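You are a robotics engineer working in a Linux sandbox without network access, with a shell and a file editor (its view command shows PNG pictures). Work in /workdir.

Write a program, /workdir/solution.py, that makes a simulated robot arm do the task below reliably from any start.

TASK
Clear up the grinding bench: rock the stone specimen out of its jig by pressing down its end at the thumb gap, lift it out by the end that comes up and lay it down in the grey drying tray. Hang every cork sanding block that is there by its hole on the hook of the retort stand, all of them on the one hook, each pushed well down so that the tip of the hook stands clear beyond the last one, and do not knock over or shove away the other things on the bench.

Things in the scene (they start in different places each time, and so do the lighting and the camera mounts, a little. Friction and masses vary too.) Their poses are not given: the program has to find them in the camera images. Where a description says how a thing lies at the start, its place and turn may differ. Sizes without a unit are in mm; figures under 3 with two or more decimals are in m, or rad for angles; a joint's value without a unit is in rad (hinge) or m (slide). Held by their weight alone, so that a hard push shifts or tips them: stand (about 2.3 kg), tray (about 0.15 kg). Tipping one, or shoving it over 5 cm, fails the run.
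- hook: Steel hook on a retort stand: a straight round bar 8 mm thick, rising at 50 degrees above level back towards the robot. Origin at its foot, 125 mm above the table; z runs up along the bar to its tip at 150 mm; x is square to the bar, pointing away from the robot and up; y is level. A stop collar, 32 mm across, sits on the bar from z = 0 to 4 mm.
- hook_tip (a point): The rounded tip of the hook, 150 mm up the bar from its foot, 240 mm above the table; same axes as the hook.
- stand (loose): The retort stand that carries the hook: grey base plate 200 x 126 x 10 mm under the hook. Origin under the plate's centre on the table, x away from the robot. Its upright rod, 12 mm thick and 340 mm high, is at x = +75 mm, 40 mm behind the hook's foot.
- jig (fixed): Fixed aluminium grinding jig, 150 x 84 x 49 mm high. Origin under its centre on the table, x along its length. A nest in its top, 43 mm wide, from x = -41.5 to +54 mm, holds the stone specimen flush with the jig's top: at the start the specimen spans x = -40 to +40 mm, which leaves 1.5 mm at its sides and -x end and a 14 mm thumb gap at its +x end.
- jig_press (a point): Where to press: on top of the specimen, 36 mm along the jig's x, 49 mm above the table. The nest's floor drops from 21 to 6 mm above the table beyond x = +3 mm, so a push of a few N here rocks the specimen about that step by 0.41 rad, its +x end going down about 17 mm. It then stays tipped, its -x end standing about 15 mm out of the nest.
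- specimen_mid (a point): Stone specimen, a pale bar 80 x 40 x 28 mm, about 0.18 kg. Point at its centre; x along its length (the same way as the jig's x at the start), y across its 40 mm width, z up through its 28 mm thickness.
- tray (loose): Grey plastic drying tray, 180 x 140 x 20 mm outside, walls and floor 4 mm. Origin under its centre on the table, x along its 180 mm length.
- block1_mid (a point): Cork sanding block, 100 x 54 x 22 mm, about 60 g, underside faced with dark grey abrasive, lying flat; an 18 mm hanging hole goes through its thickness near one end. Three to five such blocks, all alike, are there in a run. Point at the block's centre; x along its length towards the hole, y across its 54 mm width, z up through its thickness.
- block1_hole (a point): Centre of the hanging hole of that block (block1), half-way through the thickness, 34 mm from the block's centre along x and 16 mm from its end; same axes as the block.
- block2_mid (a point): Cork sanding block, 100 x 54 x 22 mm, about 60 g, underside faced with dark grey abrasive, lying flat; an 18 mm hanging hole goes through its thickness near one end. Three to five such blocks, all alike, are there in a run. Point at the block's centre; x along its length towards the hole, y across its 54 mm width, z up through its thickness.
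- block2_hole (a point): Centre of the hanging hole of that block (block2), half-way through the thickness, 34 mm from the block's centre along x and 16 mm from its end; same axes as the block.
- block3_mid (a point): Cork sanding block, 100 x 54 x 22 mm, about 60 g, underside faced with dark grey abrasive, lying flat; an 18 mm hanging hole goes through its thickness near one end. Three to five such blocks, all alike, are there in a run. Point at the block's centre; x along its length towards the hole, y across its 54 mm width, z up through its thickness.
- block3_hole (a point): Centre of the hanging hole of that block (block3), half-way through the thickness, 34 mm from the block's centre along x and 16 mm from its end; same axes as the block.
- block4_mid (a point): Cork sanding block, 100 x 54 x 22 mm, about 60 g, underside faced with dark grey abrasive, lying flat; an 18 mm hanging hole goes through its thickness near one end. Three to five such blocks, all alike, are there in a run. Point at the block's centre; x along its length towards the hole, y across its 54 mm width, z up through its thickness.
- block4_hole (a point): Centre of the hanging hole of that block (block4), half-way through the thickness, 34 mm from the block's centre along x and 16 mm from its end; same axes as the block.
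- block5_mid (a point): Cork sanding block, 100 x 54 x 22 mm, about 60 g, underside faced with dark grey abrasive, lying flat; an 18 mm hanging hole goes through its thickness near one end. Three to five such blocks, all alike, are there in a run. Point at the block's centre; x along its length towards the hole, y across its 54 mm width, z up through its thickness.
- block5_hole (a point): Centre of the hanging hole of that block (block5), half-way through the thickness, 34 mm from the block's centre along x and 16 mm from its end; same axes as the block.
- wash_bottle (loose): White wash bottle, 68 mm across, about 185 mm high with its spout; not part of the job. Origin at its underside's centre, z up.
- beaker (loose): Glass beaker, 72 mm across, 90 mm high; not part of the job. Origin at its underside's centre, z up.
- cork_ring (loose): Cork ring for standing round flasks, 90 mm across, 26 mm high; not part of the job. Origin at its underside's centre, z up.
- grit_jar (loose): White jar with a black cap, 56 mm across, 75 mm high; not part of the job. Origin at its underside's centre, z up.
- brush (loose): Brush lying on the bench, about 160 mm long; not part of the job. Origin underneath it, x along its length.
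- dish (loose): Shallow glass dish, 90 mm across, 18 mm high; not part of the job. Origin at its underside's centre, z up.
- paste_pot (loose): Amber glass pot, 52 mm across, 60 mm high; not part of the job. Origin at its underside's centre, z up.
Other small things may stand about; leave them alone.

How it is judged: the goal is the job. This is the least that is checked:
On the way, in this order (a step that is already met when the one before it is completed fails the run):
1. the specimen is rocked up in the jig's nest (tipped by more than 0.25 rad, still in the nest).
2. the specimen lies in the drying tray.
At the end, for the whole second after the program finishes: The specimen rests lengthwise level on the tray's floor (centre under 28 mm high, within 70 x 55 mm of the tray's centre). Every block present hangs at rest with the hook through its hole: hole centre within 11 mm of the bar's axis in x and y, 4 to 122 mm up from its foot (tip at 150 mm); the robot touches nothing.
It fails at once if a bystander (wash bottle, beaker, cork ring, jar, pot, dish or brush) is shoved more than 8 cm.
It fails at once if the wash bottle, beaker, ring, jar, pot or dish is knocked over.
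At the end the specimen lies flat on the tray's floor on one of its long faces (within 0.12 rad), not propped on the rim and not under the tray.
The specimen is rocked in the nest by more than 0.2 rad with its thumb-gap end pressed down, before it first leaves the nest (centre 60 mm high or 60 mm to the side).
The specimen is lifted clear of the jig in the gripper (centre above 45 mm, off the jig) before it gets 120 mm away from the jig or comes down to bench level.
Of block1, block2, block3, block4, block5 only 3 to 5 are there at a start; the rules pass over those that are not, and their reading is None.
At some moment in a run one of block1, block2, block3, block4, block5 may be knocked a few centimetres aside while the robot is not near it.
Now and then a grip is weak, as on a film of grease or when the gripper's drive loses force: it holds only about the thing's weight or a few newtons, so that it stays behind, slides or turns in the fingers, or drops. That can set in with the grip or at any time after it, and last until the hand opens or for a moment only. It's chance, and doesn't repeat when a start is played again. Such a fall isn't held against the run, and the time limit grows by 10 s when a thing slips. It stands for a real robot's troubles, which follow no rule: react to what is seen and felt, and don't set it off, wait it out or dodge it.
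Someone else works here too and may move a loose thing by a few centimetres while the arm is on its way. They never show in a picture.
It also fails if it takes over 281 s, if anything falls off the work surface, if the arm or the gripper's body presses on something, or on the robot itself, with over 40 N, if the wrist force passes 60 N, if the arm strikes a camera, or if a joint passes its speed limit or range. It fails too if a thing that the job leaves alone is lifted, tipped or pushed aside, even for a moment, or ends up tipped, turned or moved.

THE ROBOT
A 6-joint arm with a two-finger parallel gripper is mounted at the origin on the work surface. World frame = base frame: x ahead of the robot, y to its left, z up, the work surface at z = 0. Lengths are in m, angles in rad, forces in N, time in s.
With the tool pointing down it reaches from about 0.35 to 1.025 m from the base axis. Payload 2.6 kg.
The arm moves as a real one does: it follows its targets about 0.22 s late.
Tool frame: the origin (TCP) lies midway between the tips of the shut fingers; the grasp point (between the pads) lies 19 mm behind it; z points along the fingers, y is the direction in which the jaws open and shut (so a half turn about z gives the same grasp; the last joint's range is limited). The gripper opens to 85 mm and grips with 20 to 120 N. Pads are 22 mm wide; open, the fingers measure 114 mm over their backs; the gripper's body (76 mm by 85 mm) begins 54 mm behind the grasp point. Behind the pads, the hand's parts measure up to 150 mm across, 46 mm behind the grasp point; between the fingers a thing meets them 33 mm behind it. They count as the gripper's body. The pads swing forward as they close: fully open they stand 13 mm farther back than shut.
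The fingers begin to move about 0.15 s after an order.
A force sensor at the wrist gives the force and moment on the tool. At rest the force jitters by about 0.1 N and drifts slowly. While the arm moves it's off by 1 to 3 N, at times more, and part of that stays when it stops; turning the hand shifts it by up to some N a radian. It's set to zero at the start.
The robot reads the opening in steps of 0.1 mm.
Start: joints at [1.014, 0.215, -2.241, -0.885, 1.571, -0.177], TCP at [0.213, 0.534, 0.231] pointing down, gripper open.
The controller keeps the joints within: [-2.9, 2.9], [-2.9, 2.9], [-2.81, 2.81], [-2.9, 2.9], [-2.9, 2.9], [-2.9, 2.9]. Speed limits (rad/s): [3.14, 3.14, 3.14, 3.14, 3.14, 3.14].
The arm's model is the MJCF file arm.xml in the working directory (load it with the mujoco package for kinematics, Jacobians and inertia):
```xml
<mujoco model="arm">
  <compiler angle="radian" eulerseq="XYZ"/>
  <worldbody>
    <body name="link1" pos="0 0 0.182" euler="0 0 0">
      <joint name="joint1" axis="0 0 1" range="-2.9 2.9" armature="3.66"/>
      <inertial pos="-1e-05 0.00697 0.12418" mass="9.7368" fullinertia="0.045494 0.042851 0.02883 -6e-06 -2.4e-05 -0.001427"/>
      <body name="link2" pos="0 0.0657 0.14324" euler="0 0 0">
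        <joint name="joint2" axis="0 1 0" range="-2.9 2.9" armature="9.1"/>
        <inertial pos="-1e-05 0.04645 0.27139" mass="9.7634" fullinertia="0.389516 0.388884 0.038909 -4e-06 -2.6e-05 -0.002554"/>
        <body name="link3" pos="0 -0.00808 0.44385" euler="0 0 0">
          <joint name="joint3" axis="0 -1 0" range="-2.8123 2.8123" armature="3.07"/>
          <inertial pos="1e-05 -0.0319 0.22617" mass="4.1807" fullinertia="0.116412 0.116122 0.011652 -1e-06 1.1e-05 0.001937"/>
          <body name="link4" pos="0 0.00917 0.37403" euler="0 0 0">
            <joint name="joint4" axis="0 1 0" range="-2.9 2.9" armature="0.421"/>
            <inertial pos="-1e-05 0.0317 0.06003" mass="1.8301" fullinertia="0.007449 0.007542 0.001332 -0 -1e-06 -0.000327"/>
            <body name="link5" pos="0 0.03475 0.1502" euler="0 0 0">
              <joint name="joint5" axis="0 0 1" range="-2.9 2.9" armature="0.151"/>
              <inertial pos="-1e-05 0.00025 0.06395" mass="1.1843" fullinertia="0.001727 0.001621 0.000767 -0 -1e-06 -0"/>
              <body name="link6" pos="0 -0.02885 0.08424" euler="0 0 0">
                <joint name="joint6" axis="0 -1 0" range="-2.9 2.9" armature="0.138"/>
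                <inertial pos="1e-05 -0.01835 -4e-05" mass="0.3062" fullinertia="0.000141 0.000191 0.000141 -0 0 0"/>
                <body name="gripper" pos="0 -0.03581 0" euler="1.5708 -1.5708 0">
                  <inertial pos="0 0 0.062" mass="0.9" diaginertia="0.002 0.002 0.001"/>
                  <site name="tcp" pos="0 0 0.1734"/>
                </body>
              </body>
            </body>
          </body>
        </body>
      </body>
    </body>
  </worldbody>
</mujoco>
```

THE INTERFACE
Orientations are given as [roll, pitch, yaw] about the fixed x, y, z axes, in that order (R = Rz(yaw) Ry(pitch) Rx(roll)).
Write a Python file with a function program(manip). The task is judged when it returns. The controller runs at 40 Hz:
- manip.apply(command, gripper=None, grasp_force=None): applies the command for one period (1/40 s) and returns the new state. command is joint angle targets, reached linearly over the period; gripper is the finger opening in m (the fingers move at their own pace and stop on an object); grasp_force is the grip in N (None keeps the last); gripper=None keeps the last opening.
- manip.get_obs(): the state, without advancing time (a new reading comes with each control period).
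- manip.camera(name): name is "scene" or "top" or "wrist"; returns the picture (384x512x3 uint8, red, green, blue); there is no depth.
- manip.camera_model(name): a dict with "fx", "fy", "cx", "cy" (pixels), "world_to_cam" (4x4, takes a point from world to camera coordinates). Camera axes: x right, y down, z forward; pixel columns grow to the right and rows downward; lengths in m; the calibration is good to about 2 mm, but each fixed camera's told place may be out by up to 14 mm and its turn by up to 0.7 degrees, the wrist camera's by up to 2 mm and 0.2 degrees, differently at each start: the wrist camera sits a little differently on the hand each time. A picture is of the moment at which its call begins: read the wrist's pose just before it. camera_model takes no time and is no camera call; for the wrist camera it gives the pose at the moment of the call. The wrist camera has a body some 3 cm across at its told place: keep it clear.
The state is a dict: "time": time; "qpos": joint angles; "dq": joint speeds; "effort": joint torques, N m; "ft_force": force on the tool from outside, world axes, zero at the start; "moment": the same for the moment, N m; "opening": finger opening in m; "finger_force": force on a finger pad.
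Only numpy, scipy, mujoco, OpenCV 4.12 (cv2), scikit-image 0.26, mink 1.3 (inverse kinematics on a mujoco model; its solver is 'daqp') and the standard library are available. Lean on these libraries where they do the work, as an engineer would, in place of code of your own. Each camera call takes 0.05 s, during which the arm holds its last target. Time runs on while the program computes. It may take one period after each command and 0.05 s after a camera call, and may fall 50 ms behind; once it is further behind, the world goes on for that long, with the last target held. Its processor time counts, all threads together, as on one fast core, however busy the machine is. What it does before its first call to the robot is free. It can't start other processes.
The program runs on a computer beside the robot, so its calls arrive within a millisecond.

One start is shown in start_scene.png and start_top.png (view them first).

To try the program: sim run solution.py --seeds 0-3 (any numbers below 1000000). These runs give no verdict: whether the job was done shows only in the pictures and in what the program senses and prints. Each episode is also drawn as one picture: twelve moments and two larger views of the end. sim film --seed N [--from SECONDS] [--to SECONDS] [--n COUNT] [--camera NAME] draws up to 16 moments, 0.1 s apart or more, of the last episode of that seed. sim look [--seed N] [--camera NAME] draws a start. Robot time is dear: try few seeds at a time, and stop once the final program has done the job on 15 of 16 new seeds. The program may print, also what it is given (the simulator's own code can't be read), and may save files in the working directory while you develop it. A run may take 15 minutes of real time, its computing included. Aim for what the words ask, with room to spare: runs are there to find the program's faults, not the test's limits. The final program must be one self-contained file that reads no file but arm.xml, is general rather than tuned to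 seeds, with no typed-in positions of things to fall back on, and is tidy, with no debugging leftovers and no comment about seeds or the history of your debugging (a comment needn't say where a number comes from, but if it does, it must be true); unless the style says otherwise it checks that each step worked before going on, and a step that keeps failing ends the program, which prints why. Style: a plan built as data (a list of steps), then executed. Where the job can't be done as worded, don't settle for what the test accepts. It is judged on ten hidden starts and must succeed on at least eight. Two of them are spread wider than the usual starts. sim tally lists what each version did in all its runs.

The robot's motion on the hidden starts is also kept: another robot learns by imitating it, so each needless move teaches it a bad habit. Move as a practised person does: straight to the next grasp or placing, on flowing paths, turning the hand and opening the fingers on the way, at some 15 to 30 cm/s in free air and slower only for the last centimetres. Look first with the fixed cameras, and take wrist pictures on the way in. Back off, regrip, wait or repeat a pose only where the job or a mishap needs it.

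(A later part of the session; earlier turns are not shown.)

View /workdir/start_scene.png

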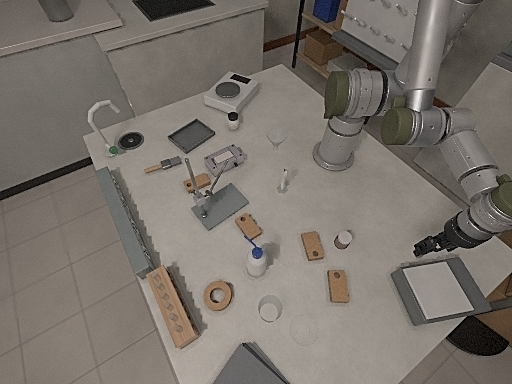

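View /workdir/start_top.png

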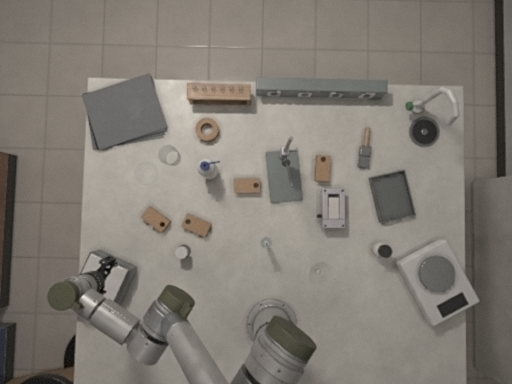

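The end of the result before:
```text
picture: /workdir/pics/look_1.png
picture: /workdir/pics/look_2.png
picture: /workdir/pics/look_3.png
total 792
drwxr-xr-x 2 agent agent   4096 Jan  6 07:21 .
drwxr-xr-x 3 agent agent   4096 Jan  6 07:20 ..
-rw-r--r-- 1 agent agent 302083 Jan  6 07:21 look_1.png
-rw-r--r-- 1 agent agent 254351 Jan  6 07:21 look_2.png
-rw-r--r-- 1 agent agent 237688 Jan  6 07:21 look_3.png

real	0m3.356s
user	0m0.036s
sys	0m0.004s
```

```bash
cd /workdir; mkdir -p dev data; cat > dev/grab.py <<'E'
import numpy as np, pickle, time, os
def program(manip):
    d={'obs':manip.get_obs()}
    for n in ['top','scene','wrist']:
        d[n]=(manip.camera_model(n),manip.camera(n))
    k=len([f for f in os.listdir('data') if f.startswith('s_')])
    pickle.dump(d,open(f'data/s_{time.time_ns()}.pkl','wb'))
    np.set_printoptions(precision=4,suppress=True)
    print(d['obs'])
    for n in ['top','scene','wrist']:
        print(n,{k:v for k,v in d[n][0].items() if k!='world_to_cam'}); print(np.linalg.inv(d[n][0]['world_to_cam']))
E
time sim run dev/grab.py --seeds 0; ls data pics
```

View /workdir/pics/look_2.png

```text
seed 0: ran (1.45 s)
  peaks (forces smoothed over 0.04 s; joint_speed as a share of its limit): {'wrist_N': 0.06, 'joint_speed': 0.0}
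  printed:
    {'time': 0.0, 'qpos': array([ 1.0145,  0.215 , -2.2467, -0.8806,  1.5708, -0.1775]), 'dq': array([ 0.0005, -0.0002, -0.0021, -0.0004, -0.0009,  0.    ]), 'effort': array([ -0.2165, -56.9204,  21.7794,  -6.497 ,   0.0077,   0.0016]), 'ft_force': array([0., 0., 0.]), 'moment': array([-0.    , -0.0006,  0.0003]), 'finger_force': 0.0, 'opening': 0.085407}
    top {'fx': 348.29556277341675, 'fy': 348.29556277341675, 'cx': 256.2028024080919, 'cy': 197.19649877468015}
    [[-0.013  -0.9981  0.0595  0.4114]
     [-0.9999  0.0129 -0.0022  0.0538]
     [ 0.0014 -0.0595 -0.9982  1.3374]
     [ 0.      0.      0.      1.    ]]
    scene {'fx': 257.7630035034194, 'fy': 257.7630035034194, 'cx': 254.45042739936318, 'cy': 196.53994650907245}
    [[-0.8665  0.4113 -0.283   0.721 ]
     [ 0.4991  0.7282 -0.4698  0.5019]
     [ 0.0129 -0.5483 -0.8362  0.927 ]
     [ 0.      0.      0.      1.    ]]
    wrist {'fx': 301.8463286695166, 'fy': 301.8463286695166, 'cx': 256.16031667130267, 'cy': 191.71006022818025}
    [[ 0.9287 -0.355  -0.1075  0.2334]
     [-0.3709 -0.8906 -0.2633  0.5991]
     [-0.0023  0.2843 -0.9587  0.3693]
     [ 0.      0.      0.      1.    ]]
1 run
data:
s_1799220093163996420.pkl

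pics:
look_1.png
look_2.png
look_3.png

real	0m4.166s
user	0m0.039s
sys	0m0.008s
```

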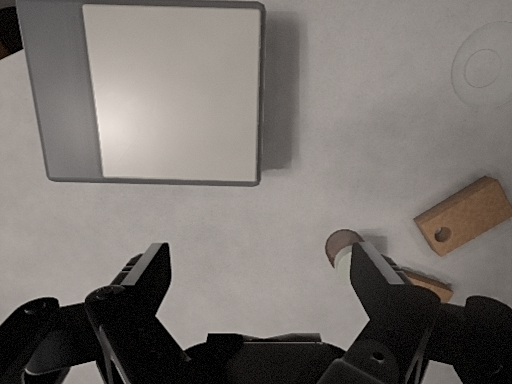

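```bash
cd /workdir; sed -i '/print/d;/for n in \[.top.,.scene.,.wrist.\]:$/{x;s/^/x/;/xx/{x;d};x}' dev/grab.py; cat dev/grab.py; for s in $(seq 1 23); do sim run dev/grab.py --seeds $s >/dev/null; done; i=0; for f in $(ls data/s_*); do mv $f data/start_$i.pkl; i=$((i+1)); done; ls data
python - <<'E'
import pickle,cv2,numpy as np
D=[pickle.load(open(f'data/start_{i}.pkl','rb')) for i in range(24)]
for k in range(2):
  ims=[d['top'][1][...,::-1] for d in D[k*12:k*12+12]]
  cv2.imwrite(f'/tmp/m{k}.png',np.vstack([np.hstack(ims[i:i+4]) for i in range(0,12,4)]))
ims=[d['scene'][1][...,::-1] for d in D[:12]]
cv2.imwrite(f'/tmp/ms.png',np.vstack([np.hstack(ims[i:i+4]) for i in range(0,12,4)]))
np.set_printoptions(precision=3,suppress=True)
for d in D: print(d['obs']['qpos'],[ (np.linalg.inv(d[n][0]['world_to_cam'])[:3,3],round(d[n][0]['fx'])) for n in ['top','scene','wrist']])
E
```

```text
import numpy as np, pickle, time, os
def program(manip):
    d={'obs':manip.get_obs()}
    for n in ['top','scene','wrist']:
        d[n]=(manip.camera_model(n),manip.camera(n))
    k=len([f for f in os.listdir('data') if f.startswith('s_')])
    pickle.dump(d,open(f'data/s_{time.time_ns()}.pkl','wb'))
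start_0.pkl
start_1.pkl
start_10.pkl
start_11.pkl
start_12.pkl
start_13.pkl
start_14.pkl
start_15.pkl
start_16.pkl
start_17.pkl
start_18.pkl
start_19.pkl
start_2.pkl
start_20.pkl
start_21.pkl
start_22.pkl
start_23.pkl
start_3.pkl
start_4.pkl
start_5.pkl
start_6.pkl
start_7.pkl
start_8.pkl
start_9.pkl
[ 1.015  0.215 -2.247 -0.881  1.571 -0.178] [(array([0.411, 0.054, 1.337]), 348), (array([0.721, 0.502, 0.927]), 258), (array([0.233, 0.599, 0.369]), 302)]
[ 1.015  0.215 -2.247 -0.881  1.571 -0.177] [(array([0.384, 0.067, 1.352]), 348), (array([0.727, 0.483, 0.881]), 258), (array([0.233, 0.599, 0.369]), 302)]
[ 1.015  0.215 -2.247 -0.881  1.571 -0.177] [(array([0.402, 0.081, 1.366]), 348), (array([0.738, 0.515, 0.905]), 258), (array([0.233, 0.599, 0.369]), 302)]
[ 1.015  0.215 -2.247 -0.881  1.571 -0.178] [(array([0.415, 0.064, 1.366]), 348), (array([0.74 , 0.501, 0.907]), 258), (array([0.233, 0.599, 0.369]), 302)]
[ 1.015  0.215 -2.247 -0.881  1.571 -0.178] [(array([0.387, 0.053, 1.352]), 348), (array([0.736, 0.524, 0.913]), 258), (array([0.233, 0.599, 0.369]), 302)]
[ 1.015  0.215 -2.247 -0.881  1.571 -0.178] [(array([0.398, 0.077, 1.342]), 348), (array([0.731, 0.495, 0.909]), 258), (array([0.233, 0.599, 0.369]), 302)]
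[ 1.015  0.215 -2.247 -0.881  1.571 -0.177] [(array([0.422, 0.053, 1.35 ]), 348), (array([0.725, 0.503, 0.918]), 258), (array([0.233, 0.599, 0.369]), 302)]
[ 1.015  0.215 -2.247 -0.881  1.571 -0.178] [(array([0.379, 0.054, 1.338]), 348), (array([0.713, 0.491, 0.883]), 258), (array([0.233, 0.599, 0.369]), 302)]
[ 1.015  0.215 -2.247 -0.881  1.571 -0.177] [(array([0.42 , 0.069, 1.355]), 348), (array([0.759, 0.506, 0.882]), 258), (array([0.233, 0.599, 0.369]), 302)]
[ 1.015  0.215 -2.247 -0.881  1.571 -0.177] [(array([0.404, 0.069, 1.361]), 348), (array([0.724, 0.513, 0.896]), 258), (array([0.233, 0.599, 0.369]), 302)]
[ 1.015  0.215 -2.247 -0.881  1.571 -0.178] [(array([0.426, 0.05 , 1.364]), 348), (array([0.724, 0.514, 0.909]), 258), (array([0.233, 0.599, 0.369]), 302)]
[ 1.015  0.215 -2.247 -0.881  1.571 -0.177] [(array([0.391, 0.056, 1.366]), 348), (array([0.714, 0.521, 0.906]), 258), (array([0.233, 0.599, 0.369]), 302)]
[ 1.015  0.215 -2.247 -0.881  1.571 -0.178] [(array([0.404, 0.072, 1.346]), 348), (array([0.726, 0.514, 0.915]), 258), (array([0.233, 0.599, 0.369]), 302)]
[ 1.015  0.215 -2.247 -0.881  1.571 -0.178] [(array([0.422, 0.065, 1.365]), 348), (array([0.741, 0.509, 0.912]), 258), (array([0.233, 0.599, 0.369]), 302)]
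[ 1.015  0.215 -2.247 -0.881  1.571 -0.178] [(array([0.418, 0.071, 1.354]), 348), (array([0.737, 0.498, 0.901]), 258), (array([0.233, 0.599, 0.369]), 302)]
[ 1.015  0.215 -2.247 -0.881  1.571 -0.177] [(array([0.4  , 0.068, 1.363]), 348), (array([0.72 , 0.479, 0.89 ]), 258), (array([0.233, 0.599, 0.369]), 302)]
[ 1.015  0.215 -2.247 -0.881  1.571 -0.177] [(array([0.393, 0.042, 1.359]), 348), (array([0.748, 0.505, 0.888]), 258), (array([0.233, 0.599, 0.369]), 302)]
[ 1.015  0.215 -2.247 -0.881  1.571 -0.177] [(array([0.422, 0.08 , 1.344]), 348), (array([0.738, 0.496, 0.909]), 258), (array([0.233, 0.599, 0.369]), 302)]
[ 1.015  0.215 -2.247 -0.881  1.571 -0.177] [(array([0.411, 0.047, 1.351]), 348), (array([0.734, 0.509, 0.884]), 258), (array([0.233, 0.599, 0.369]), 302)]
[ 1.015  0.215 -2.247 -0.881  1.571 -0.178] [(array([0.426, 0.062, 1.351]), 348), (array([0.748, 0.504, 0.897]), 258), (array([0.233, 0.599, 0.369]), 302)]
[ 1.015  0.215 -2.247 -0.881  1.571 -0.178] [(array([0.421, 0.081, 1.367]), 348), (array([0.731, 0.489, 0.926]), 258), (array([0.233, 0.599, 0.369]), 302)]
[ 1.015  0.215 -2.247 -0.881  1.571 -0.178] [(array([0.42 , 0.082, 1.352]), 348), (array([0.72 , 0.482, 0.929]), 258), (array([0.233, 0.599, 0.369]), 302)]
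[ 1.015  0.215 -2.247 -0.881  1.571 -0.178] [(array([0.387, 0.049, 1.335]), 348), (array([0.729, 0.526, 0.912]), 258), (array([0.233, 0.599, 0.369]), 302)]
[ 1.015  0.215 -2.247 -0.881  1.571 -0.177] [(array([0.41 , 0.063, 1.368]), 348), (array([0.723, 0.511, 0.898]), 258), (array([0.233, 0.599, 0.369]), 302)]
```

View /tmp/m0.png

View /tmp/m1.png

View /tmp/ms.png

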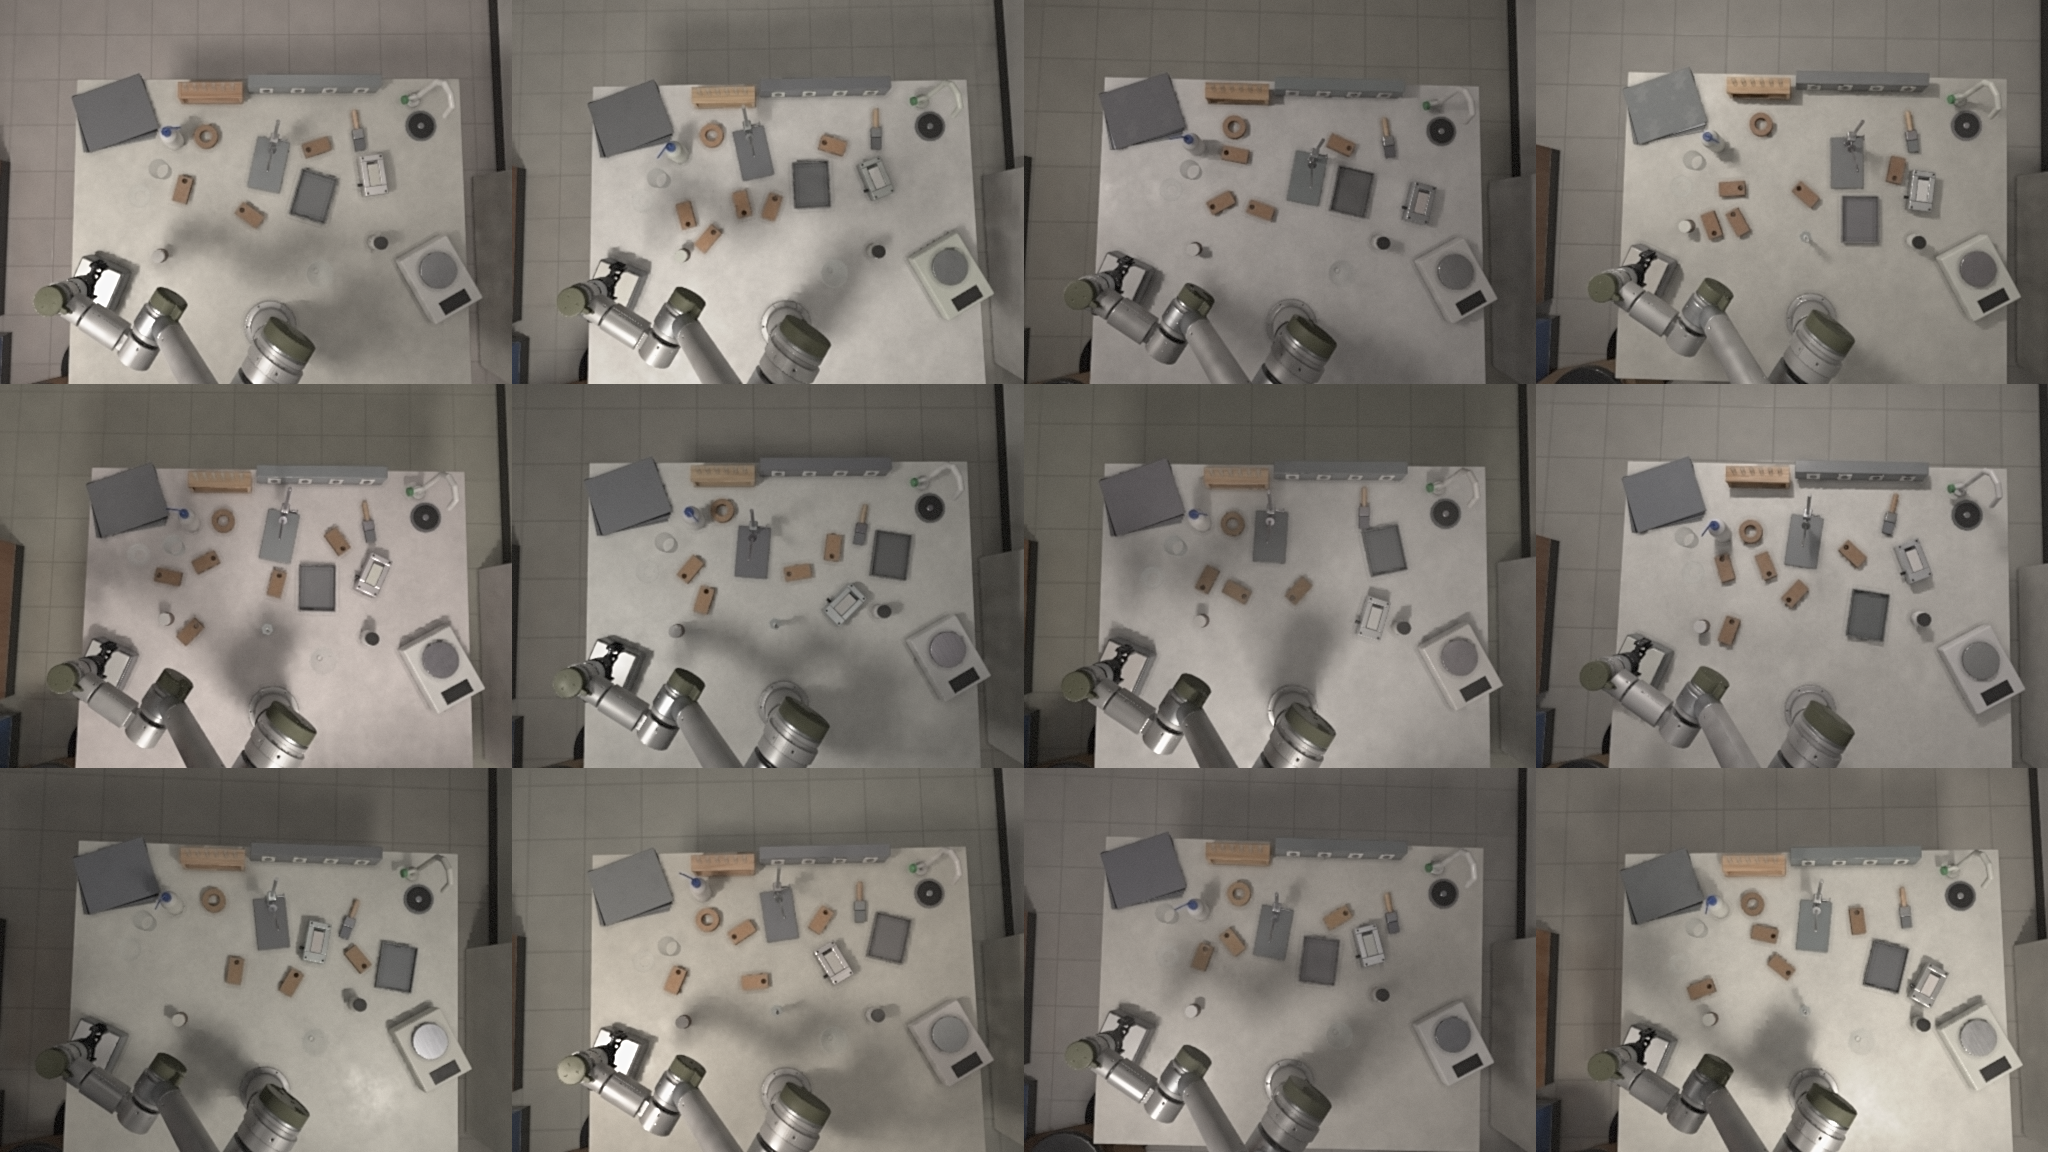

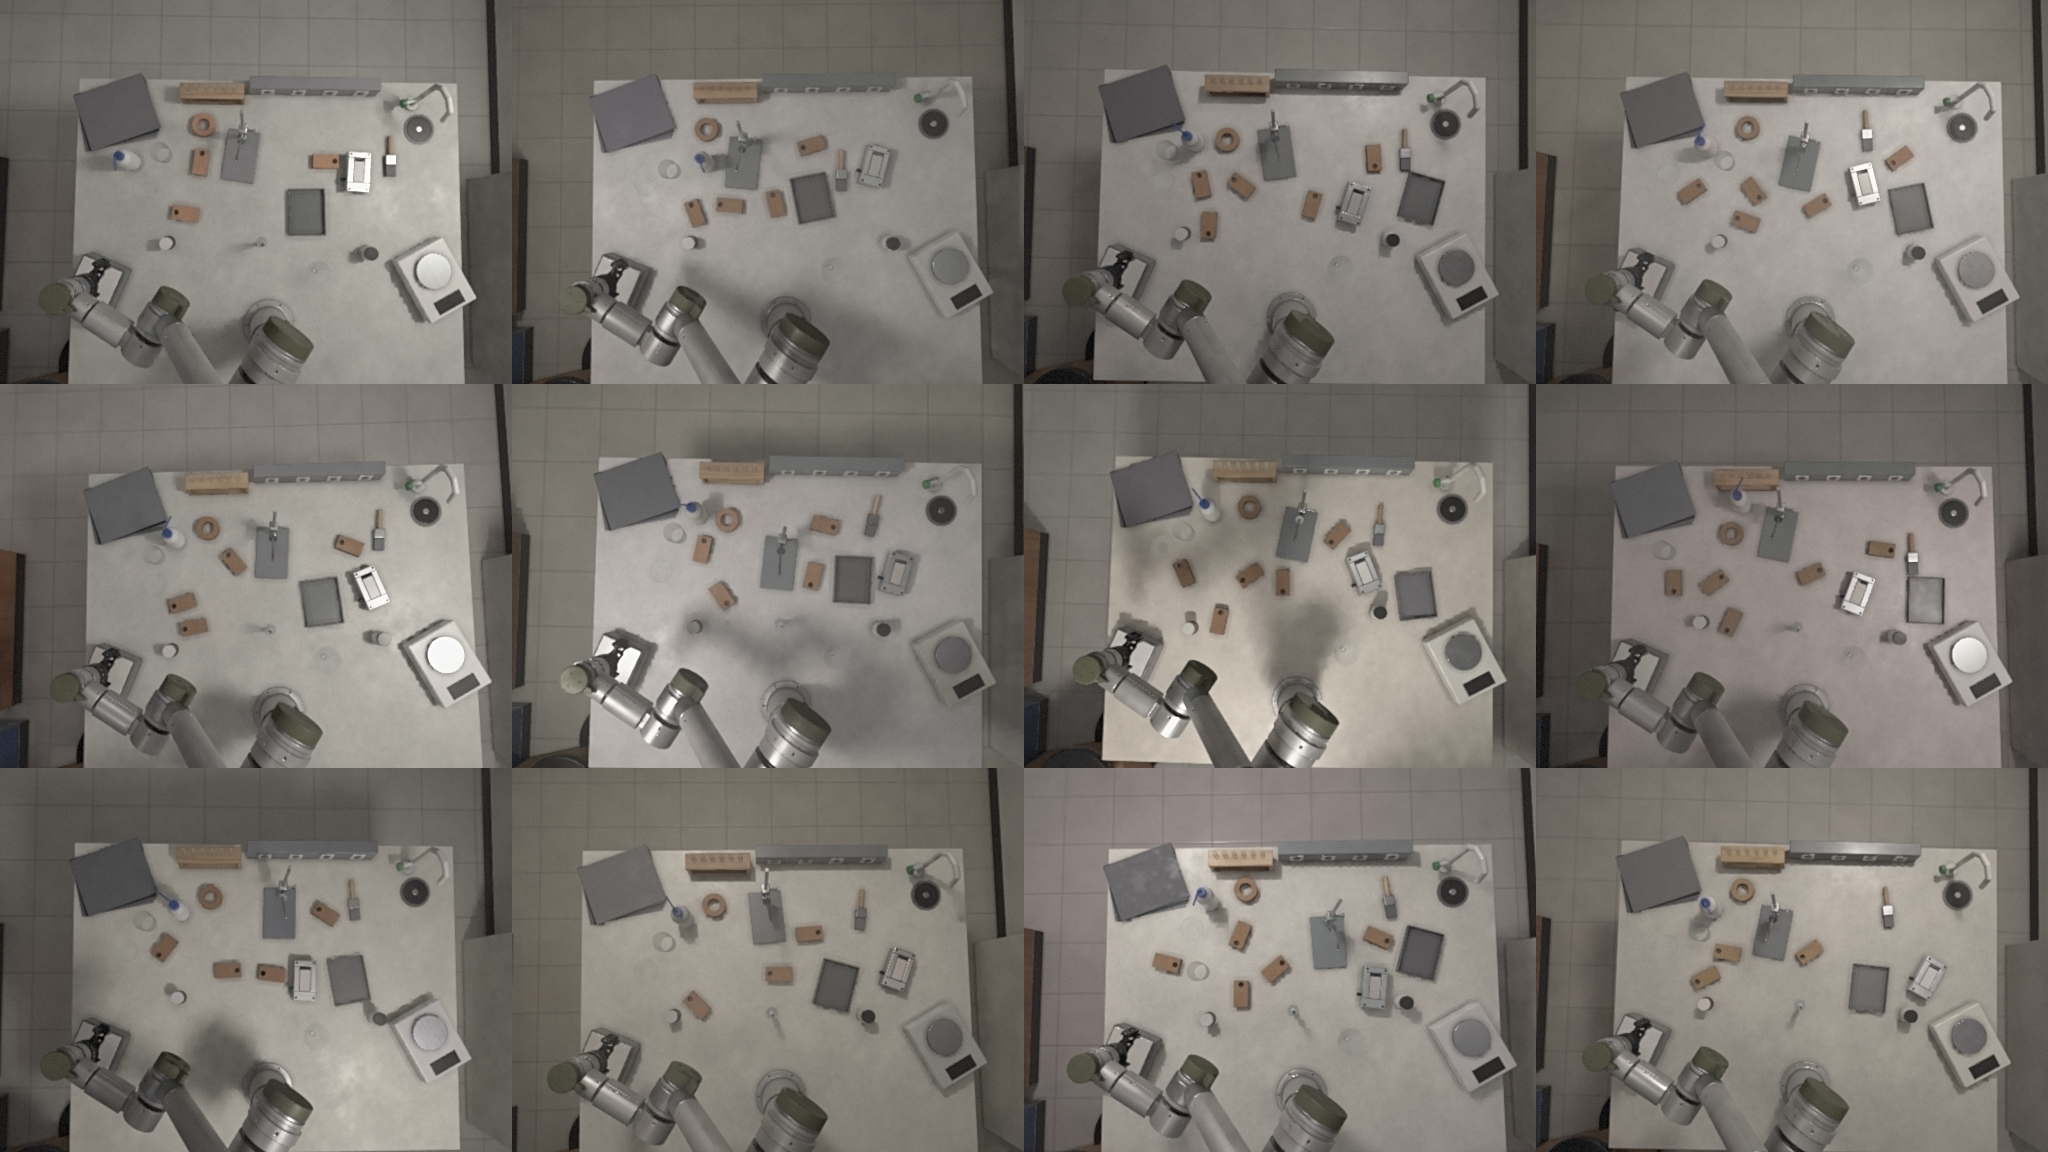

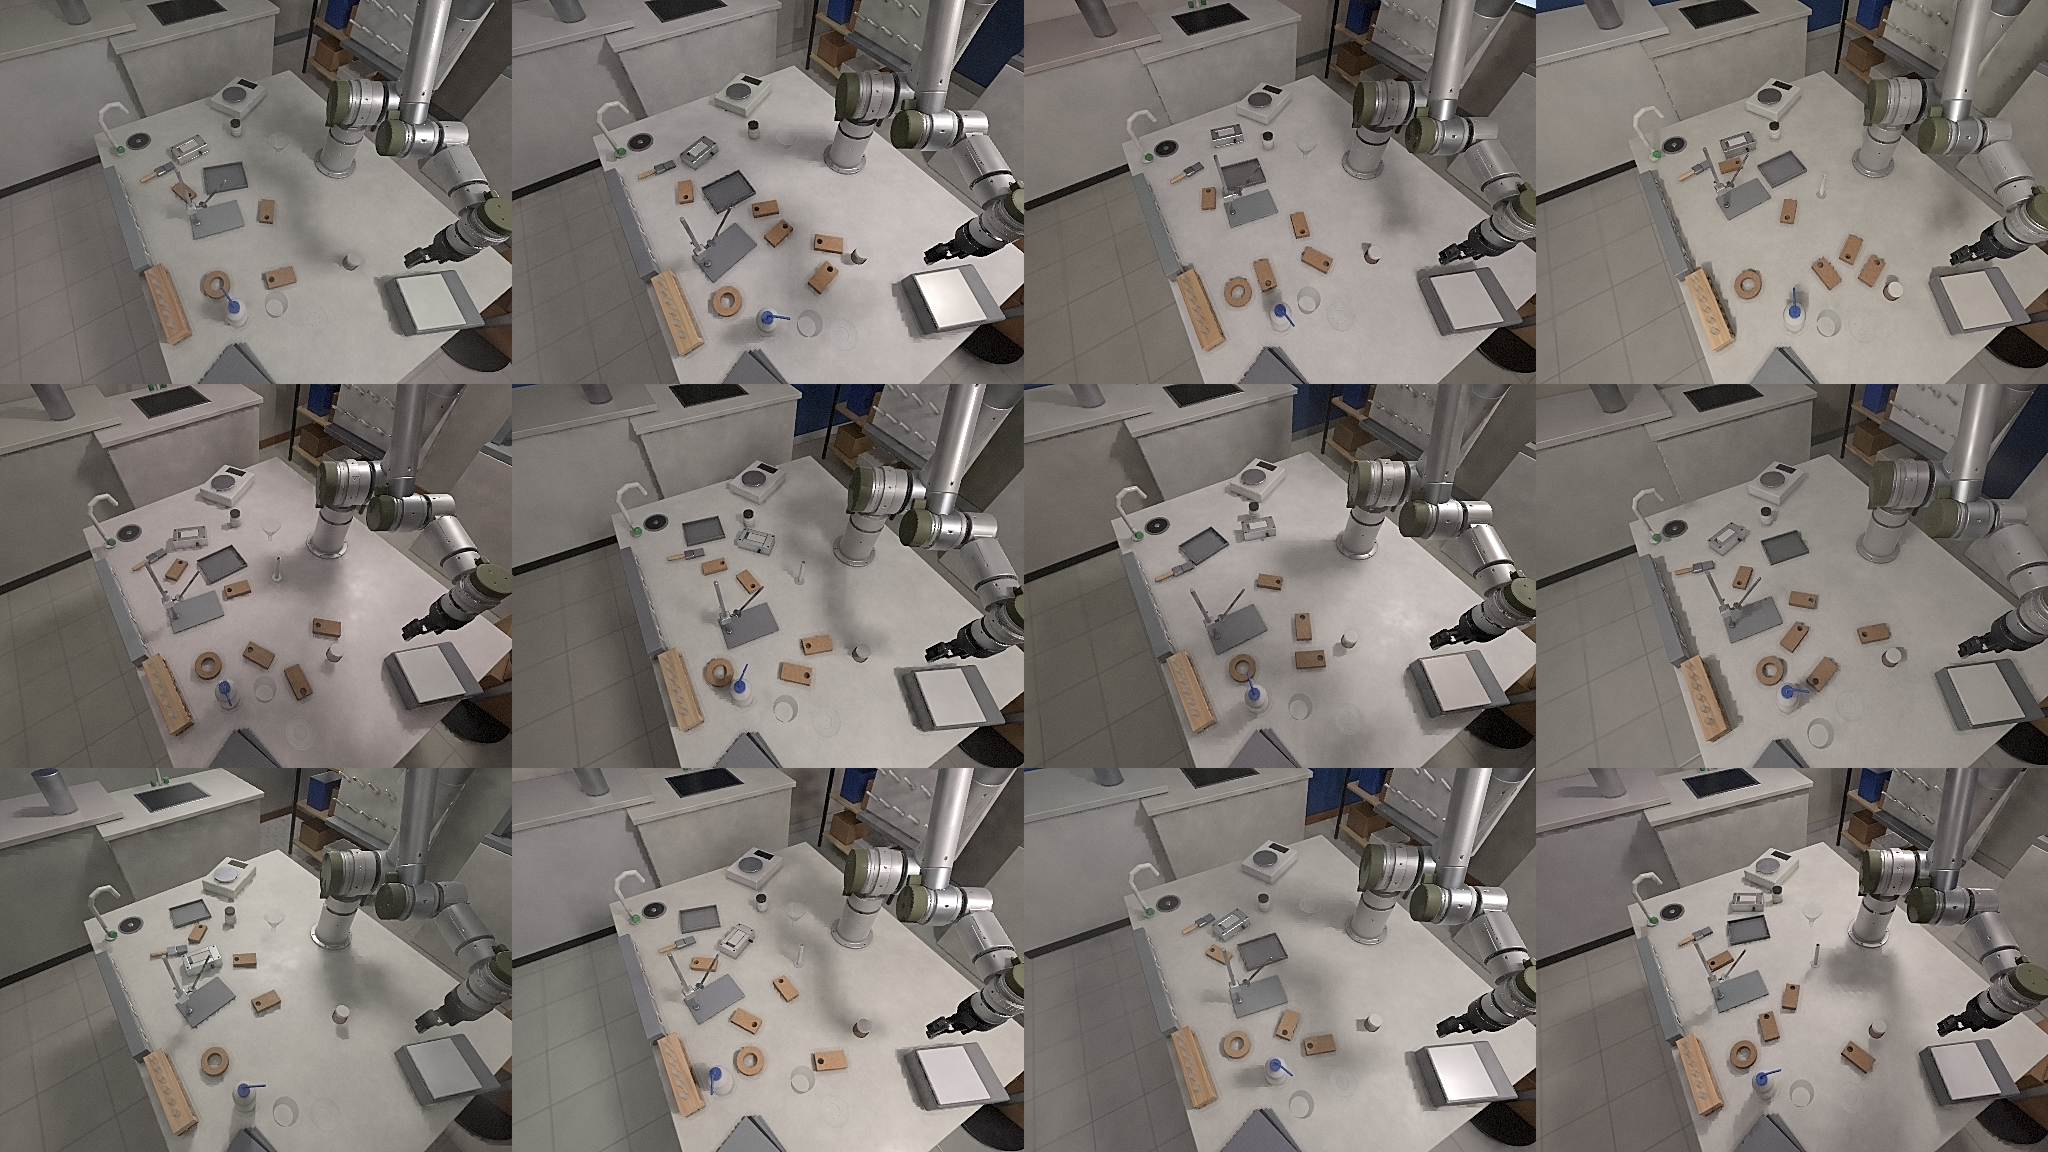

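```bash
cd /workdir; cat > dev/util.py <<'E'
import pickle,cv2,numpy as np
np.set_printoptions(precision=4,suppress=True,linewidth=160)
def load(i): return pickle.load(open(f'/workdir/data/start_{i}.pkl','rb'))
def proj(m,P):
    P=np.atleast_2d(P);T=np.array(m['world_to_cam']);c=P@T[:3,:3].T+T[:3,3]
    return np.c_[m['fx']*c[:,0]/c[:,2]+m['cx'],m['fy']*c[:,1]/c[:,2]+m['cy']]
def back(m,uv,z):
    T=np.linalg.inv(m['world_to_cam']);d=T[:3,:3]@[(uv[0]-m['cx'])/m['fx'],(uv[1]-m['cy'])/m['fy'],1]
    return T[:3,3]+d*(z-T[2,3])/d[2]
def grid(ims,n):
    ims=list(ims)
    while len(ims)%n: ims.append(np.zeros_like(ims[0]))
    return np.vstack([np.hstack(ims[i:i+n]) for i in range(0,len(ims),n)])
def save(p,im): cv2.imwrite(p,np.ascontiguousarray(im[...,::-1]) if im.ndim==3 else im)
E
python - <<'E'
import sys;sys.path.insert(0,'dev')
from util import *
ims=[]
for i in [3,4,5,9,11,12,21,22]:
    d=load(i);m,im=d['scene']
    u,v=proj(m,[0.25,-0.08,0.05])[0].astype(int)
    c=cv2.resize(im[v-45:v+45,u-45:u+45],None,fx=5,fy=5,interpolation=cv2.INTER_CUBIC)
    for z in np.arange(0,.16,.02):
        p=(proj(m,[0.28,0,z])[0]-[u-45,v-45]+.5)*5
        cv2.circle(c,tuple(p.astype(int)),2,(255,0,0),-1)
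    ims.append(c)
save('/tmp/a.png',grid(ims,4))
ims=[]
for i in range(24):
    d=load(i);m,im=d['top']
    xs=np.arange(.9,-.1,-.0025);ys=np.arange(.65,-.65,-.0025)
    X,Y=np.meshgrid(xs,ys,indexing='ij');uv=proj(m,np.c_[X.ravel(),Y.ravel(),0*X.ravel()]).astype('f4').reshape(*X.shape,2)
    o=cv2.remap(im,uv,None,cv2.INTER_CUBIC)
    for x in range(0,400,40): o[x,::4]=(255,0,0)
    for y in range(20,520,40): o[::4,y]=(255,0,0)
    ims.append(o)
save('/tmp/b.png',grid(ims[:12],4))
E
```

View /tmp/a.png

View /tmp/b.png

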